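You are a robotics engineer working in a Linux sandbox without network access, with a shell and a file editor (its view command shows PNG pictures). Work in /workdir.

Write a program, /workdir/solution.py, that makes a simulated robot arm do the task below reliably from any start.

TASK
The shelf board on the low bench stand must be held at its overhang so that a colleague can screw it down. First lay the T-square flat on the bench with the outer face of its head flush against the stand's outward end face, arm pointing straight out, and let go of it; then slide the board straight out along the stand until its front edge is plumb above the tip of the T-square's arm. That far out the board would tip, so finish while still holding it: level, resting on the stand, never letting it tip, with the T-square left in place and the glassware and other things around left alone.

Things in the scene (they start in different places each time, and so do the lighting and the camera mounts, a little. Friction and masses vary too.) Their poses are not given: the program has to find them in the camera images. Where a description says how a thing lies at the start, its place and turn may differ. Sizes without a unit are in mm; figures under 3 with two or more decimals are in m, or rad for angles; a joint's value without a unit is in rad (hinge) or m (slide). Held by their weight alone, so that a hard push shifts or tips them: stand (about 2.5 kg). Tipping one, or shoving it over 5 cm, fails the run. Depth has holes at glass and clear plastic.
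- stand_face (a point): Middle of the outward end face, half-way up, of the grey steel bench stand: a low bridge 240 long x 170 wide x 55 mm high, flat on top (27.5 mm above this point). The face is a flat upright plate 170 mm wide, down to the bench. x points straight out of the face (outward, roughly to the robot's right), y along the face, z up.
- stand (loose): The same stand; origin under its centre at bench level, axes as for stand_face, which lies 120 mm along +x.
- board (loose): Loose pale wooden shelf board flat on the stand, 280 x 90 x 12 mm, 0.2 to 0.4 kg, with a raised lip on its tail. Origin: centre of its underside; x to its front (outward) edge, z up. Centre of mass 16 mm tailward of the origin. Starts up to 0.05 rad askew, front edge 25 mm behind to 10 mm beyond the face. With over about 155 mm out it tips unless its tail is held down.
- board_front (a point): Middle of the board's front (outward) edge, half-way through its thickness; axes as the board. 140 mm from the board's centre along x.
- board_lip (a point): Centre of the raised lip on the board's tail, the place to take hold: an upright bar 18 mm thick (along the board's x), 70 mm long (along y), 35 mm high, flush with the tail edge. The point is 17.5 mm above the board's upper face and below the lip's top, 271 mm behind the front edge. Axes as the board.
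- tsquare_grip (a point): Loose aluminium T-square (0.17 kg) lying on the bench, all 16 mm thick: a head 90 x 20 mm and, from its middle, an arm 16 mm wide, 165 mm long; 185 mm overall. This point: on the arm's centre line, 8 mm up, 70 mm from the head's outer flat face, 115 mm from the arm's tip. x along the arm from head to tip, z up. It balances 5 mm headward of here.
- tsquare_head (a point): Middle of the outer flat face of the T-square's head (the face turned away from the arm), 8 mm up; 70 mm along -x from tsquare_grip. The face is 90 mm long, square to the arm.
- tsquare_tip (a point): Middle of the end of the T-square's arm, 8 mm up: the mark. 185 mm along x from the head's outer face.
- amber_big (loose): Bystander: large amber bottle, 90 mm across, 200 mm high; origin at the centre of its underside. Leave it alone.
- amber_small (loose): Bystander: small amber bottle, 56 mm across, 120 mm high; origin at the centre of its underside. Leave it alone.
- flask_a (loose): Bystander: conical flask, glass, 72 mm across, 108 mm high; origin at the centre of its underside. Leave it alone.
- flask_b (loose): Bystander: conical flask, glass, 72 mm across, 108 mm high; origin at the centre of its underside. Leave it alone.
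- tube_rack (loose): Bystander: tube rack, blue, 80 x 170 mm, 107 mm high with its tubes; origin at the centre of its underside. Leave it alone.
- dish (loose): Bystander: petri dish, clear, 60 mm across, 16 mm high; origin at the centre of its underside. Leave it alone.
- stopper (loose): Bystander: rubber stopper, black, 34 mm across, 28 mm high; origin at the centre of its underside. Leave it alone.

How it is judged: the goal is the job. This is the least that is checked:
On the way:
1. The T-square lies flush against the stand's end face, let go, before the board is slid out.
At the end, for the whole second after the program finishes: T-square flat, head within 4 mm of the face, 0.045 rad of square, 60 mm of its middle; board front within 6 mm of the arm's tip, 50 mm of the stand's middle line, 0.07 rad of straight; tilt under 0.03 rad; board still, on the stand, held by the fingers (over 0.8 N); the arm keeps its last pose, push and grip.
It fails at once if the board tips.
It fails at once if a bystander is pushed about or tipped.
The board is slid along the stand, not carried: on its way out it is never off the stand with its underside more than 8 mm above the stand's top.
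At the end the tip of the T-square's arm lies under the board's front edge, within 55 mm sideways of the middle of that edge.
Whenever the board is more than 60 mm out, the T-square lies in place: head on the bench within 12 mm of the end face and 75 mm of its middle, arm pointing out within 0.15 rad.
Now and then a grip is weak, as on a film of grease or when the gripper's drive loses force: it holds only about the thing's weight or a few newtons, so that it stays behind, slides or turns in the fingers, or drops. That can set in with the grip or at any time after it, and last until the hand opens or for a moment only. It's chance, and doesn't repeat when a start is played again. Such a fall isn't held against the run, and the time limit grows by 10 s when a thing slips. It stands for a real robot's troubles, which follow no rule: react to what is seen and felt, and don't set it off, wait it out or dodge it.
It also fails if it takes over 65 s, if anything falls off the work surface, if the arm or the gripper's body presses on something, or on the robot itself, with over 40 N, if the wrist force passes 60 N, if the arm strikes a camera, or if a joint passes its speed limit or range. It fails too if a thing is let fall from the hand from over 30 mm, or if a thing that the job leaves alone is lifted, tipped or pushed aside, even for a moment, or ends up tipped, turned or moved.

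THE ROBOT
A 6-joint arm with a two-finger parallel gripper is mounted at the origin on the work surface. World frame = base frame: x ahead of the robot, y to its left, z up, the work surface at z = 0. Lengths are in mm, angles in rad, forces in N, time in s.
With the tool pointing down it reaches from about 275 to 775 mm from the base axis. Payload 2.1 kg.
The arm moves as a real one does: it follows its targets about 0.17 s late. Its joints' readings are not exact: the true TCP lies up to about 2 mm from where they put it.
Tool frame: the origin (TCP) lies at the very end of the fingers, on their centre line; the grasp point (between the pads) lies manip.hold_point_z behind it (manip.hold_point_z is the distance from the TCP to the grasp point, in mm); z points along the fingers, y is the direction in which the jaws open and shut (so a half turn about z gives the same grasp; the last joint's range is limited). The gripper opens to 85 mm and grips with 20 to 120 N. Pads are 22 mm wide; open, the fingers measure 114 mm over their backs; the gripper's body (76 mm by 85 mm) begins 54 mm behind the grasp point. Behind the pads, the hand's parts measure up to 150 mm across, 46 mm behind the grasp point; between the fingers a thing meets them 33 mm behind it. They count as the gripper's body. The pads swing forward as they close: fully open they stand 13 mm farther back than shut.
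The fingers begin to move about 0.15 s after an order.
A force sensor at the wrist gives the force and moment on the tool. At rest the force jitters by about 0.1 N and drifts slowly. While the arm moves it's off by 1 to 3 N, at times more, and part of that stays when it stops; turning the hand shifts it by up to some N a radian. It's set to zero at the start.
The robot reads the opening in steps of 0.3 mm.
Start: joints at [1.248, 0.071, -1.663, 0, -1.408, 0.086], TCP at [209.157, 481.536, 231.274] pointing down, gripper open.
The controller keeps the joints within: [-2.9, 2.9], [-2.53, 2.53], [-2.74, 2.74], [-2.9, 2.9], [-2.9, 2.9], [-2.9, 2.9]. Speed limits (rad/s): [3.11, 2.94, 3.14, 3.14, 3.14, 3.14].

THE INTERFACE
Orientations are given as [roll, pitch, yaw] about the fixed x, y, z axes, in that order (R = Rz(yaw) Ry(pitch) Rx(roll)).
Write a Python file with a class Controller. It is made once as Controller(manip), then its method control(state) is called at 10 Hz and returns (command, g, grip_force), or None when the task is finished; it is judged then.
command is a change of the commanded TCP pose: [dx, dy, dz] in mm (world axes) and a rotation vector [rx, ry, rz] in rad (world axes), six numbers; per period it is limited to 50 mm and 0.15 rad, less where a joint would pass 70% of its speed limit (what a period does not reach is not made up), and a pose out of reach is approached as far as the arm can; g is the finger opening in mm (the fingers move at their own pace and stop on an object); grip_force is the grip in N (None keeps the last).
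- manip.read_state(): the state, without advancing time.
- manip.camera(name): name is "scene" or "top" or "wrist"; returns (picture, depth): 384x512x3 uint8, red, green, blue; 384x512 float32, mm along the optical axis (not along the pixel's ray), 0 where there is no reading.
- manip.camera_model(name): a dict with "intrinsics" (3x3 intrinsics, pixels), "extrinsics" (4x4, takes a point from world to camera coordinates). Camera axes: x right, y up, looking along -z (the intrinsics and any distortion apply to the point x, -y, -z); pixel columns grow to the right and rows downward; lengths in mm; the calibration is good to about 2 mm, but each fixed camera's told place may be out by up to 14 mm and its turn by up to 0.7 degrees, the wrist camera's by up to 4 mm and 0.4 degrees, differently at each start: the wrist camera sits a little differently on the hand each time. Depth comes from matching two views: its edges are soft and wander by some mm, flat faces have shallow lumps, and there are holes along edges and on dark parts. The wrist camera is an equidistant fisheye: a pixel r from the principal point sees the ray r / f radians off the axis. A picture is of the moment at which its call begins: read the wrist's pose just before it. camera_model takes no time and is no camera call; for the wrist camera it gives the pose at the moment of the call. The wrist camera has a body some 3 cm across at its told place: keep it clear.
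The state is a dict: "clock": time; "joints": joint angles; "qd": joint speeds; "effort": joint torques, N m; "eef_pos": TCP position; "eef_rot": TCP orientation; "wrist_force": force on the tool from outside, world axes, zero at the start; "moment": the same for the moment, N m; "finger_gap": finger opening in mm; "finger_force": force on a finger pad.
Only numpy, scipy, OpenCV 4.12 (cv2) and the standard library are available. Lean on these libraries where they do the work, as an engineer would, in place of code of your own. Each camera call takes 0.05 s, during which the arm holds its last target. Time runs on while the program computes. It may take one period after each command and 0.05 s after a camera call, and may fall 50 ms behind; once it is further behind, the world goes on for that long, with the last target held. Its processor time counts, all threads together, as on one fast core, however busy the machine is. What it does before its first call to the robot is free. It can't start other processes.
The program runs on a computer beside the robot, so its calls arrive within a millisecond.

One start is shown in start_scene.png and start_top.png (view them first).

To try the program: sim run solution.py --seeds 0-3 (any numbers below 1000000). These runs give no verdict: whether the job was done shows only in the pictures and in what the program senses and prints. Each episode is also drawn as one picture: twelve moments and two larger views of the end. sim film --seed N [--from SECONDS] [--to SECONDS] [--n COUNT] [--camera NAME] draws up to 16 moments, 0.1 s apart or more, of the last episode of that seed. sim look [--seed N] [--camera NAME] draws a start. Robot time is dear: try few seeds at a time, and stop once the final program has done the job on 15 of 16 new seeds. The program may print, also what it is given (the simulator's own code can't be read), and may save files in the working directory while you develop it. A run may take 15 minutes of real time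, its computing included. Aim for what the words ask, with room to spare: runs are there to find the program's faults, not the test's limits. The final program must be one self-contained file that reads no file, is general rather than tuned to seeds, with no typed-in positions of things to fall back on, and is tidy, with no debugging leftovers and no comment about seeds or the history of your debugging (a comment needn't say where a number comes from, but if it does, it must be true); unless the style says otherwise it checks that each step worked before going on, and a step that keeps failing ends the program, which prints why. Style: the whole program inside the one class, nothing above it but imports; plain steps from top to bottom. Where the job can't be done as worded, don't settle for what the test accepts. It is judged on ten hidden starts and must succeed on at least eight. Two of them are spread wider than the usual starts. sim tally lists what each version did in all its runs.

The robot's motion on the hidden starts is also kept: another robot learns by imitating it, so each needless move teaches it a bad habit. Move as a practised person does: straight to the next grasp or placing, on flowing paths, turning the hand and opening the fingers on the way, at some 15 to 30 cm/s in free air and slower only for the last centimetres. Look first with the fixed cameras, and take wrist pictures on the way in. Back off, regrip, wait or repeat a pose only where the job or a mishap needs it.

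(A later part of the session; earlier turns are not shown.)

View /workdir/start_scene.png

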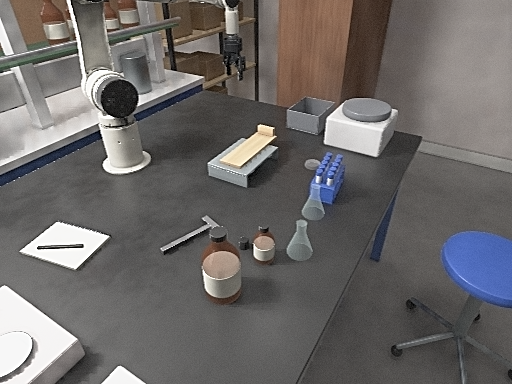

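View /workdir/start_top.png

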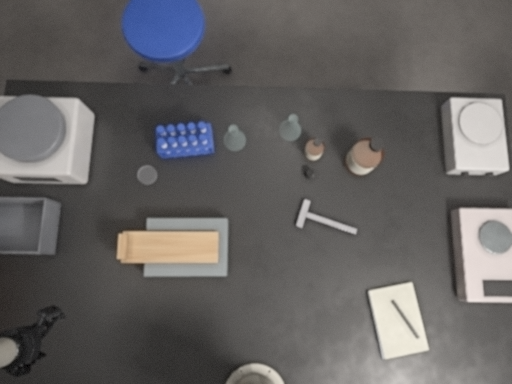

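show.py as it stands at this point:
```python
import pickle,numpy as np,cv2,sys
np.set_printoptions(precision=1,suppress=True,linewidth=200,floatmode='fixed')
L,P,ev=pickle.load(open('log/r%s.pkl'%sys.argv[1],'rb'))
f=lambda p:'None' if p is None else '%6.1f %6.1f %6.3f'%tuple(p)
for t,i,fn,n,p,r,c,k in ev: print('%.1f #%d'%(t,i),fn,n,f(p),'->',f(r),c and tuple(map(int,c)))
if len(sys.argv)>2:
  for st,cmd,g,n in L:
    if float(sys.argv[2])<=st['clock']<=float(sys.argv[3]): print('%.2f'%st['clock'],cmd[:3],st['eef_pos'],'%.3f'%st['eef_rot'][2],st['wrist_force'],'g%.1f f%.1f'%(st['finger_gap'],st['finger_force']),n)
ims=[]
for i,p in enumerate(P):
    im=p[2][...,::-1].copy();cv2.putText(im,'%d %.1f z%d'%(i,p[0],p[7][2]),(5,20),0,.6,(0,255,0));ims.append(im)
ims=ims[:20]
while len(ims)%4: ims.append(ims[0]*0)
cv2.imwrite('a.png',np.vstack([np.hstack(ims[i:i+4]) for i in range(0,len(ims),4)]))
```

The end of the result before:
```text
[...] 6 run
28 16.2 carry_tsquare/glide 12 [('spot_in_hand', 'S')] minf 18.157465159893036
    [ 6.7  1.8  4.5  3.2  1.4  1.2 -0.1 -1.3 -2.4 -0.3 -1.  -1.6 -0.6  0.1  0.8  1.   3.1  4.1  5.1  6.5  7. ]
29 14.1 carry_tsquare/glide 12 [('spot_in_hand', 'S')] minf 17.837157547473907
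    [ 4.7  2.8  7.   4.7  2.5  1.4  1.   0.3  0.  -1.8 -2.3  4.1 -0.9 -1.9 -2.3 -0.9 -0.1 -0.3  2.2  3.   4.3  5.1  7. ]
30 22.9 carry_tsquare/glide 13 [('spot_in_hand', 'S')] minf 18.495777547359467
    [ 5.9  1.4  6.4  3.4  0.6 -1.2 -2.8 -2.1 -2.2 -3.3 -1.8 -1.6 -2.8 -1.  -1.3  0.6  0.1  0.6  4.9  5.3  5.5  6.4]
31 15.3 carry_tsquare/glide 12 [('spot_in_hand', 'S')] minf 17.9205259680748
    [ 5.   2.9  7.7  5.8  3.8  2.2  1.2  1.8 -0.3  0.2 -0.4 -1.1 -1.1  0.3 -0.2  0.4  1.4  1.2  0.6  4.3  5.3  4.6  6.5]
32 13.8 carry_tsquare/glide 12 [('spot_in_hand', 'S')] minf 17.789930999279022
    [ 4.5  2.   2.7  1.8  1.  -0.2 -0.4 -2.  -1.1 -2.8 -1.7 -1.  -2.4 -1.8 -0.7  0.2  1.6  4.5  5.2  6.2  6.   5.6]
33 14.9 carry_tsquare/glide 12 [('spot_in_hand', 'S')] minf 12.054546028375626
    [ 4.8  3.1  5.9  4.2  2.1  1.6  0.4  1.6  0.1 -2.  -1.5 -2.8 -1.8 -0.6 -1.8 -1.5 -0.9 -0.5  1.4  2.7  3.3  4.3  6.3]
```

```bash
cd /workdir; python3 show.py 30 3.8 9.5|cut -c1-125; python3 show.py 33 4 8.5|cut -c1-125|tail -n +12; python3 show.py 32 3.8 5|cut -c1-125
```

View /workdir/a.png

```text
2.1 #1 spot_stand S  475.0   60.0 -1.771 ->  468.5   68.5 -1.755 None
2.1 #1 spot_stand B  505.2  337.5 -1.721 ->  500.5  345.6 -1.721 None
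3.0 #2 spot_tsquare T  513.5 -111.5 -2.102 ->  512.5 -111.5 -2.102 None
3.4 #3 spot_tsquare T  512.5 -111.5 -2.102 ->  513.0 -111.3 -2.103 None
5.2 #4 spot_tsquare T  513.0 -111.3  4.180 ->  511.5 -109.9  4.186 None
6.5 #5 spot_in_hand T  486.8  -33.2 -1.918 ->  484.9  -32.8 -1.918 None
6.5 #5 spot_in_hand S  468.5   68.5 -1.755 -> None None
6.9 #6 spot_in_hand T  467.5   37.7  4.512 ->  467.6   37.7  4.512 None
6.9 #6 spot_in_hand S  468.5   68.5 -1.755 ->  469.9   68.2 -1.757 None
8.6 #7 spot_placing S  469.9   68.2 -1.757 ->  469.7   68.5 -1.758 None
8.6 #7 spot_placing T  469.9   68.2 -1.757 ->  469.9   68.6 -1.755 None
10.0 #8 spot_board S  469.7   68.5 -1.758 ->  468.1   71.5 -1.755 None
10.0 #8 spot_board B  500.5  345.6 -1.721 ->  500.4  348.2 -1.721 None
10.4 #9 spot_board S  468.1   71.5 -1.755 ->  467.7   71.7 -1.756 None
10.4 #9 spot_board B  500.4  348.2 -1.721 ->  500.4  349.0 -1.721 None
12.2 #10 spot_overhang S  467.7   71.7 -1.756 ->  468.3   72.0 -1.756 None
12.2 #10 spot_overhang B  488.1  283.8 -1.733 ->  488.2  286.1 -1.731 None
13.1 #11 spot_overhang S  468.3   72.0 -1.756 ->  468.9   72.3 -1.756 None
13.1 #11 spot_overhang B  472.9  199.8 -1.748 ->  473.1  199.8 -1.750 None
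13.7 #12 spot_overhang S  468.9   72.3 -1.756 ->  469.2   72.4 -1.757 None
13.7 #12 spot_overhang B  466.6  161.0 -1.756 ->  466.5  161.0 -1.756 None
3.81 [ 480.0 -167.3    3.5] [ 479.7 -167.3   24.1] 1.038 [ 0.5 -0.7  0.7] g35.8 f0.0 take_tsquare/glide
3.91 [ 480.0 -167.3    3.5] [ 479.7 -167.4   13.6] 1.038 [-0.1 -0.3 -0.3] g35.8 f0.0 take_tsquare/arrive
4.01 [ 480.0 -167.3    3.5] [ 479.7 -167.4    7.2] 1.038 [-0.1  0.5 -0.2] g35.8 f0.0 take_tsquare/close_on
4.11 [ 480.0 -167.3    4.8] [ 479.9 -167.4    5.0] 1.038 [ 0.2  0.4 -0.8] g35.8 f0.0 take_tsquare/close_on
4.21 [ 480.0 -167.3    4.8] [ 480.2 -167.5    4.7] 1.038 [-0.2 -0.0 -0.1] g30.1 f0.0 take_tsquare/close_on
4.31 [ 480.0 -167.2   10.8] [ 480.2 -167.5    4.7] 1.039 [-7.2  4.8 21.2] g15.4 f18.9 carry_tsquare/glide
4.41 [ 480.0 -167.3    5.0] [ 480.0 -167.3    5.0] 1.039 [-0.0 -0.2 -1.8] g15.4 f24.1 carry_tsquare/glide
4.51 [ 480.0 -167.3    5.0] [ 479.5 -167.0    7.2] 1.039 [-0.7 -0.7 -1.3] g15.4 f24.1 let_go_and_find_tsquare/glide
4.61 [ 480.0 -167.3    4.0] [ 480.0 -167.1    7.5] 1.039 [ 0.1 -0.6 -1.8] g15.4 f24.1 let_go_and_find_tsquare/feel
4.71 [ 480.0 -167.3    3.5] [ 480.1 -167.1    6.2] 1.039 [-0.2 -0.3 -2.3] g15.4 f24.1 let_go_and_find_tsquare/feel
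4.81 [ 480.0 -167.3    3.5] [ 480.0 -167.1    5.0] 1.039 [-0.4 -0.2 -1.9] g15.4 f24.1 let_go_and_find_tsquare/feel
4.91 [ 480.0 -167.3    4.3] [ 480.2 -167.2    4.8] 1.039 [-2.8  0.5  9.1] g15.4 f25.4 let_go_and_find_tsquare/feel
5.01 [ 480.0 -167.3    4.3] [ 480.2 -167.2    4.8] 1.039 [-3.6  0.7 11.8] g15.4 f25.7 let_go_and_find_tsquare/release
5.11 [ 480.0 -167.3    4.3] [ 480.2 -167.2    4.8] 1.039 [-3.4  0.6 11.9] g15.4 f25.7 let_go_and_find_tsquare/release
5.21 [ 478.8 -166.1    3.5] [ 480.3 -167.2    4.7] 1.039 [-0.6  0.3 -0.1] g21.1 f0.0 take_tsquare/glide
5.36 [ 478.8 -166.1    3.5] [ 480.3 -167.2    4.7] 1.039 [-0.4 -0.2 -0.4] g35.8 f0.0 take_tsquare/close_on
5.46 [ 478.8 -166.1    3.9] [ 479.5 -166.6    3.9] 1.042 [-0.1 -0.3 -0.6] g35.8 f0.0 take_tsquare/close_on
5.56 [ 478.8 -166.1    3.9] [ 478.8 -166.0    3.4] 1.043 [-0.8  0.2 -0.2] g30.1 f0.0 take_tsquare/close_on
5.66 [ 478.8 -166.0    9.9] [ 478.9 -166.0    3.8] 1.044 [-5.6  3.5 14.7] g15.4 f18.5 carry_tsquare/glide
5.76 [ 478.4 -164.3   21.7] [ 479.0 -166.0    4.1] 1.044 [-0.6  0.1 -2.4] g15.1 f25.3 carry_tsquare/glide
5.86 [ 476.8 -156.8   37.6] [ 478.0 -165.6    7.2] 1.045 [ 0.7 -0.1 -2.7] g15.1 f25.3 carry_tsquare/glide
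5.96 [ 473.4 -140.3   46.1] [ 477.4 -164.3   15.8] 1.048 [ 0.1  0.2 -2.9] g15.1 f25.3 carry_tsquare/glide
6.06 [ 469.5 -121.7   46.0] [ 477.8 -159.5   29.7] 1.061 [-1.0 -0.7 -0.2] g15.1 f25.3 carry_tsquare/glide
6.16 [ 465.6 -103.1   45.2] [ 476.4 -148.0   41.5] 1.091 [-0.7 -2.3 -1.6] g15.1 f25.4 carry_tsquare/glide
6.26 [461.7 -84.5  44.4] [ 473.3 -131.4   46.5] 1.132 [ 0.5 -2.1 -1.9] g15.1 f25.4 carry_tsquare/glide
6.36 [457.8 -65.8  43.6] [ 469.0 -112.9   46.9] 1.177 [ 0.5  0.3 -3.5] g15.1 f25.4 carry_tsquare/glide
6.46 [455.3 -47.1  40.5] [464.7 -94.3  46.3] 1.224 [-1.0 -1.1  0.5] g15.1 f25.4 carry_tsquare/glide
6.61 [454.4 -30.7  32.6] [459.8 -69.9  45.4] 1.285 [-1.2 -0.2 -1.0] g15.1 f25.4 carry_tsquare/glide
6.71 [454.8 -19.0  23.2] [457.8 -55.8  43.1] 1.317 [ 1.1 -1.5 -0.5] g15.1 f25.4 carry_tsquare/glide
6.81 [455.6 -11.3  14.9] [456.6 -39.9  37.9] 1.349 [-0.1 -0.1 -0.5] g15.1 f25.4 carry_tsquare/glide
6.91 [456.9  -6.7   8.7] [456.4 -26.0  30.4] 1.371 [-0.7  0.3 -0.9] g15.1 f25.4 carry_tsquare/glide
7.06 [457.5  -5.5   6.9] [455.6 -13.6  17.7] 1.384 [ 0.9 -0.2 -2.3] g15.1 f25.3 carry_tsquare/glide
7.16 [458.1  -2.7   6.1] [456.1  -9.5  12.2] 1.385 [ 0.2 -0.7 -2.7] g15.1 f25.3 seat_tsquare/glide
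7.26 [458.7   0.1   5.2] [456.2  -6.9   8.2] 1.385 [ 0.2 -1.2 -2.1] g15.1 f25.3 seat_tsquare/glide
7.36 [459.3   2.8   4.4] [457.2  -4.5   6.8] 1.384 [-0.3 -0.5 -1.3] g15.1 f25.3 seat_tsquare/glide
7.46 [459.5   3.6   4.4] [458.4  -1.6   6.1] 1.384 [-0.1  0.4 -1.6] g15.1 f25.3 seat_tsquare/feel
7.56 [459.6   4.3   4.4] [459.1   1.2   5.4] 1.385 [-0.7 -0.5 -1.5] g15.1 f25.3 seat_tsquare/feel
7.66 [459.8   5.1   4.4] [459.3   3.0   4.8] 1.385 [-0.4 -0.6 -1.9] g15.1 f25.3 seat_tsquare/feel
7.76 [459.9   5.9   4.4] [459.6   4.0   4.8] 1.385 [-0.4 -0.4 -1.5] g15.1 f25.3 seat_tsquare/feel
7.86 [459.8   5.1   4.4] [459.8   4.6   4.8] 1.385 [-1.6 -4.2 -1.5] g15.1 f25.4 seat_tsquare/feel
7.96 [459.8   5.1   3.4] [459.8   4.7   4.7] 1.385 [-2.2 -7.4 -0.1] g15.1 f25.5 seat_tsquare/release
8.06 [459.8   5.1   3.4] [459.8   4.7   4.7] 1.385 [-2.0 -7.0 -0.3] g15.1 f25.5 seat_tsquare/release
8.16 [459.5   3.8   9.3] [460.1   4.9   4.4] 1.385 [-0.6  0.6  0.0] g21.1 f0.0 go_to_lip/glide
8.26 [459.1   1.9  21.1] [460.1   5.1   4.2] 1.385 [-0.2 -0.0  0.1] g28.1 f0.0 go_to_lip/glide
8.36 [458.8   1.2  39.0] [459.0   4.7   6.6] 1.385 [-0.7  0.4 -0.0] g28.1 f0.0 go_to_lip/glide
8.46 [458.9   4.7  62.1] [458.6   3.3  15.5] 1.382 [ 0.1 -0.4 -1.3] g28.1 f0.0 go_to_lip/glide
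8.56 [459.8  14.7  84.6] [458.8   2.2  30.7] 1.369 [-1.0 -0.6 -1.0] g28.1 f0.0 go_to_lip/glide
8.71 [461.5  29.7 103.2] [460.4   4.3  58.0] 1.333 [-0.4  0.1 -0.2] g40.9 f0.0 go_to_lip/glide
8.81 [463.6  47.9 117.9] [460.2  10.2  74.8] 1.288 [-0.9 -1.3 -2.8] g41.9 f0.0 go_to_lip/glide
8.91 [465.9  67.8 129.4] [461.9  22.0  93.5] 1.224 [-3.3  0.6 -1.3] g41.9 f0.0 go_to_lip/glide
9.01 [468.5  88.8 138.6] [464.1  38.0 110.4] 1.146 [-1.3  1.1  1.4] g41.9 f0.0 go_to_lip/glide
9.11 [471.1 110.4 145.9] [466.2  56.7 123.8] 1.061 [0.5 0.1 0.7] g41.9 f0.0 go_to_lip/glide
9.21 [473.9 132.5 151.8] [468.7  76.9 134.9] 0.971 [-0.8  0.4 -0.5] g41.9 f0.0 go_to_lip/glide
9.31 [476.7 154.8 156.4] [471.3  98.1 143.6] 0.880 [-0.8 -0.7 -1.9] g41.9 f0.0 go_to_lip/glide
9.41 [479.5 177.3 160.2] [473.8 119.9 150.4] 0.787 [-2.0 -1.2  0.5] g41.9 f0.0 go_to_lip/glide
9.2 #7 spot_board B  636.8  286.7 -1.751 ->  633.2  287.8 -1.751 None
9.6 #8 spot_board S  569.1   -1.1 -1.706 ->  568.8   -1.7 -1.701 None
9.6 #8 spot_board B  633.2  287.8 -1.751 ->  632.1  287.0 -1.751 None
11.6 #9 spot_overhang S  568.8   -1.7 -1.701 ->  571.1   -0.1 -1.698 None
11.6 #9 spot_overhang B  619.1  199.7 -1.730 ->  618.6  198.6 -1.733 None
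12.3 #10 spot_overhang S  571.1   -0.1 -1.698 ->  570.4    1.0 -1.704 None
12.3 #10 spot_overhang B  609.4  122.4 -1.709 ->  609.4  122.3 -1.709 None
13.0 #11 spot_overhang S  570.4    1.0 -1.704 ->  570.9    1.6 -1.703 None
13.0 #11 spot_overhang B  604.2   84.1 -1.703 ->  604.1   84.1 -1.704 None
4.05 [ 519.4 -253.5    5.1] [ 519.8 -252.5   31.7] 2.091 [-0.1 -1.2 -0.6] g35.8 f0.0 take_tsquare/glide
4.15 [ 519.4 -253.5    3.5] [ 519.4 -252.8   18.7] 2.093 [ 1.3  0.3 -1.3] g35.8 f0.0 take_tsquare/glide
4.25 [ 519.4 -253.5    3.5] [ 519.2 -253.0    9.9] 2.094 [ 0.2  0.4 -0.2] g35.8 f0.0 take_tsquare/arrive
4.35 [ 519.4 -253.5    3.5] [ 519.3 -253.1    5.8] 2.094 [ 0.5 -0.2 -0.2] g35.8 f0.0 take_tsquare/close_on
4.45 [ 519.4 -253.5    4.7] [ 519.6 -253.2    4.7] 2.095 [ 0.5 -0.5  0.5] g35.8 f0.0 take_tsquare/close_on
4.55 [ 519.4 -253.5    4.7] [ 519.8 -253.3    4.7] 2.095 [ 0.7 -0.2  0.3] g30.1 f0.0 take_tsquare/close_on
4.65 [ 519.4 -253.3   10.7] [ 519.8 -253.4    4.7] 2.095 [ 3.2  3.7 14.1] g15.4 f18.0 carry_tsquare/glide
4.75 [ 520.0 -251.4   22.5] [ 519.5 -253.3    4.9] 2.094 [ 0.1 -0.1 -2.1] g15.1 f25.4 carry_tsquare/glide
4.85 [ 522.2 -243.3   37.5] [ 518.4 -252.8    7.6] 2.093 [ 0.2  0.3 -2.5] g15.1 f25.4 carry_tsquare/glide
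4.95 [ 526.3 -227.9   45.6] [ 518.2 -251.7   16.1] 2.084 [-0.3 -1.0 -2.9] g15.1 f25.4 carry_tsquare/glide
5.05 [ 530.9 -211.0   46.3] [ 520.7 -246.7   29.4] 2.058 [ 0.3 -2.0 -1.2] g15.1 f25.4 carry_tsquare/glide
5.15 [ 535.6 -194.0   45.7] [ 525.5 -236.0   41.3] 2.009 [ 2.6 -0.3  0.1] g15.1 f25.5 carry_tsquare/glide
5.25 [ 540.2 -177.1   45.0] [ 530.2 -220.9   46.7] 1.947 [-0.1  1.1 -1.6] g15.1 f25.5 carry_tsquare/glide
5.35 [ 544.8 -160.1   44.3] [ 534.4 -204.0   47.4] 1.878 [ 0.5 -1.6 -0.4] g15.1 f25.4 carry_tsquare/glide
5.45 [ 549.4 -143.1   43.7] [ 538.4 -186.9   46.9] 1.806 [-1.2  1.9 -1.5] g15.1 f25.4 carry_tsquare/glide
5.55 [ 553.4 -125.9   41.9] [ 542.9 -169.9   46.2] 1.734 [ 0.2 -0.5 -0.3] g15.7 f12.1 carry_tsquare/glide
5.70 [ 557.1 -108.7   36.2] [ 548.9 -147.5   45.4] 1.643 [ 0.6  0.1 -2.4] g14.7 f28.7 carry_tsquare/glide
5.80 [559.7 -95.2  27.8] [ 552.5 -134.5   44.8] 1.583 [ 0.0  0.8 -1.0] g14.7 f28.7 carry_tsquare/glide
5.90 [561.3 -85.6  19.2] [ 556.5 -118.7   41.5] 1.527 [-0.9  0.4  0.8] g14.7 f28.7 carry_tsquare/glide
6.00 [562.2 -79.4  12.1] [ 559.6 -103.7   34.8] 1.486 [0.7 1.3 0.0] g14.7 f28.7 carry_tsquare/glide
6.10 [563.1 -74.9  10.5] [561.5 -91.9  26.5] 1.460 [ 1.1  0.8 -1.2] g14.7 f28.7 carry_tsquare/glide
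6.25 [563.6 -72.0  10.6] [562.4 -81.4  16.1] 1.444 [ 0.7  0.3 -1.3] g14.7 f28.7 seat_tsquare/glide
6.35 [564.0 -69.0  10.7] [562.9 -77.6  13.0] 1.440 [ 0.6 -0.1 -1.9] g14.7 f28.7 seat_tsquare/glide
6.45 [564.5 -66.0  10.8] [563.5 -74.1  11.9] 1.439 [ 0.9 -0.2 -1.3] g14.7 f28.7 seat_tsquare/glide
6.55 [564.6 -65.3  10.9] [563.9 -70.9  11.6] 1.440 [ 1.4 -0.1 -1.7] g14.7 f28.7 seat_tsquare/glide
6.65 [564.7 -64.5  10.9] [564.2 -67.9  11.3] 1.440 [ 0.4  0.0 -2.1] g14.7 f28.7 seat_tsquare/feel
6.75 [564.8 -63.7  10.9] [564.3 -66.0  11.1] 1.441 [ 0.2 -0.1 -1.7] g14.7 f28.7 seat_tsquare/feel
6.85 [564.9 -62.9  10.9] [564.4 -64.9  10.9] 1.441 [-0.1 -0.3 -1.8] g14.7 f28.7 seat_tsquare/feel
6.95 [565.0 -62.1  10.9] [564.5 -64.1  10.9] 1.441 [-0.2  0.2 -1.9] g14.7 f28.7 seat_tsquare/feel
7.05 [564.9 -63.5  10.9] [564.6 -64.0  11.0] 1.441 [-1.7 -7.0 -1.2] g14.7 f28.7 seat_tsquare/feel
7.15 [564.9 -63.5   9.9] [564.8 -63.6  11.0] 1.441 [-0.4 -5.4 -1.4] g14.7 f28.7 seat_tsquare/release
7.25 [564.9 -63.5   9.9] [564.8 -63.5  11.0] 1.441 [-0.6 -5.3 -1.2] g14.7 f28.7 seat_tsquare/release
7.35 [564.7 -64.9  15.7] [564.9 -63.4  10.6] 1.441 [ 0.4 -0.8  0.1] g20.8 f0.0 go_to_lip/glide
7.45 [564.5 -66.8  27.5] [565.1 -63.3  10.5] 1.441 [ 0.4 -0.1  0.1] g28.1 f0.0 go_to_lip/glide
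7.55 [564.7 -67.3  45.3] [564.2 -63.7  12.8] 1.441 [0.5 0.0 0.2] g28.1 f0.0 go_to_lip/glide
7.65 [566.0 -62.8  68.1] [564.0 -65.3  21.7] 1.437 [0.5 0.3 0.1] g28.1 f0.0 go_to_lip/glide
7.75 [568.5 -51.6  89.5] [564.5 -66.4  37.0] 1.423 [ 0.7 -0.1  0.7] g28.1 f0.0 go_to_lip/glide
7.90 [572.0 -35.7 106.7] [567.1 -63.9  64.3] 1.381 [ 1.1 -0.1  0.1] g40.9 f0.0 go_to_lip/glide
8.00 [575.8 -17.2 120.1] [568.1 -57.0  80.3] 1.331 [ 0.6 -1.4  0.4] g41.9 f0.0 go_to_lip/glide
8.10 [579.9   2.8 130.7] [571.2 -44.4  97.9] 1.261 [-1.2 -1.2  0.6] g41.9 f0.0 go_to_lip/glide
8.20 [584.2  23.7 139.2] [575.1 -27.7 113.5] 1.180 [-0.1 -1.2 -0.5] g41.9 f0.0 go_to_lip/glide
8.30 [588.5  45.1 146.0] [579.0  -8.7 125.8] 1.091 [-0.2  1.5 -1.0] g41.9 f0.0 go_to_lip/glide
8.40 [592.9  66.9 151.6] [583.2  11.5 136.1] 0.999 [-0.7  1.7 -0.3] g41.9 f0.0 go_to_lip/glide
8.50 [597.3  88.9 156.1] [587.5  32.6 144.4] 0.906 [-1.0  1.5 -0.3] g41.9 f0.0 go_to_lip/glide
2.2 #1 spot_stand S  655.0   25.0 -1.371 ->  651.8    3.8 -1.401 None
2.2 #1 spot_stand B  599.8  292.5 -1.371 ->  604.8  273.8 -1.385 None
3.3 #2 spot_tsquare T  581.8 -141.2 -2.022 ->  588.3 -136.2 -2.056 None
3.5 #3 spot_tsquare T  588.3 -136.2 -2.056 ->  588.4 -136.0 -2.056 None
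5.3 #4 spot_in_hand T  600.4  -93.6  4.492 ->  601.9  -94.2  4.493 None
5.3 #4 spot_in_hand S  651.8    3.8 -1.401 -> None None
5.8 #5 spot_in_hand T  611.9  -28.8 -1.427 ->  611.6  -28.8 -1.424 None
5.8 #5 spot_in_hand S  651.8    3.8 -1.401 ->  654.0    5.0 -1.407 None
7.7 #6 spot_placing S  654.0    5.0 -1.407 ->  653.7    5.9 -1.407 None
7.7 #6 spot_placing T  609.6   -2.4 -1.407 ->  609.3   -1.2 -1.404 None
9.1 #7 spot_board S  653.7    5.9 -1.407 ->  649.5    5.1 -1.405 None
9.1 #7 spot_board B  604.8  273.8 -1.385 ->  603.7  274.6 -1.382 None
9.5 #8 spot_board S  649.5    5.1 -1.405 ->  648.7    5.1 -1.404 None
9.5 #8 spot_board B  603.7  274.6 -1.382 ->  602.7  275.3 -1.382 None
11.3 #9 spot_overhang S  648.7    5.1 -1.404 ->  648.6    5.3 -1.405 None
11.3 #9 spot_overhang B  606.8  209.1 -1.390 ->  606.1  207.2 -1.387 None
12.1 #10 spot_overhang S  648.6    5.3 -1.405 ->  649.3    5.5 -1.404 None
12.1 #10 spot_overhang B  612.3  130.8 -1.398 ->  612.3  131.0 -1.399 None
12.8 #11 spot_overhang S  649.3    5.5 -1.404 ->  649.7    5.5 -1.405 None
12.8 #11 spot_overhang B  616.2   87.5 -1.404 ->  616.3   87.3 -1.404 None
3.87 [ 558.1 -193.6   10.4] [ 557.8 -192.0   45.3] 1.090 [ 1.6  1.1 -0.8] g35.8 f0.0 take_tsquare/glide
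3.97 [ 558.1 -193.6    4.5] [ 557.8 -192.9   29.5] 1.088 [0.4 1.0 1.1] g35.8 f0.0 take_tsquare/glide
4.07 [ 558.1 -193.5    3.5] [ 557.8 -193.2   17.3] 1.087 [ 0.7  0.4 -1.1] g35.8 f0.0 take_tsquare/glide
4.17 [ 558.1 -193.5    3.5] [ 557.9 -193.2    9.2] 1.086 [-0.8 -0.1 -0.8] g35.8 f0.0 take_tsquare/arrive
4.27 [ 558.1 -193.5    3.5] [ 558.1 -193.3    5.6] 1.086 [-0.8  0.4  0.1] g35.8 f0.0 take_tsquare/close_on
4.37 [ 558.1 -193.5    4.8] [ 558.4 -193.4    4.8] 1.086 [ 0.1  0.4 -0.2] g35.8 f0.0 take_tsquare/close_on
4.47 [ 558.1 -193.5    4.8] [ 558.6 -193.4    4.7] 1.086 [0.3 0.2 0.0] g30.1 f0.0 take_tsquare/close_on
4.57 [ 558.2 -193.4   10.8] [ 558.6 -193.4    4.8] 1.086 [ 2.7 -0.9 13.5] g15.4 f17.8 carry_tsquare/glide
4.67 [ 559.0 -192.3   22.6] [ 558.2 -193.3    4.9] 1.086 [ 0.2 -0.1 -2.1] g15.1 f25.7 carry_tsquare/glide
4.77 [ 562.9 -186.9   38.4] [ 557.0 -193.0    7.5] 1.086 [-0.2  0.5 -2.3] g15.1 f25.7 carry_tsquare/glide
4.87 [ 571.3 -175.4   46.3] [ 557.3 -192.5   16.2] 1.093 [-1.6  0.7 -3.3] g15.1 f25.7 carry_tsquare/glide
4.97 [ 580.7 -162.5   46.0] [ 561.2 -189.3   30.4] 1.122 [-1.8 -0.5 -2.8] g15.1 f25.7 carry_tsquare/glide
```

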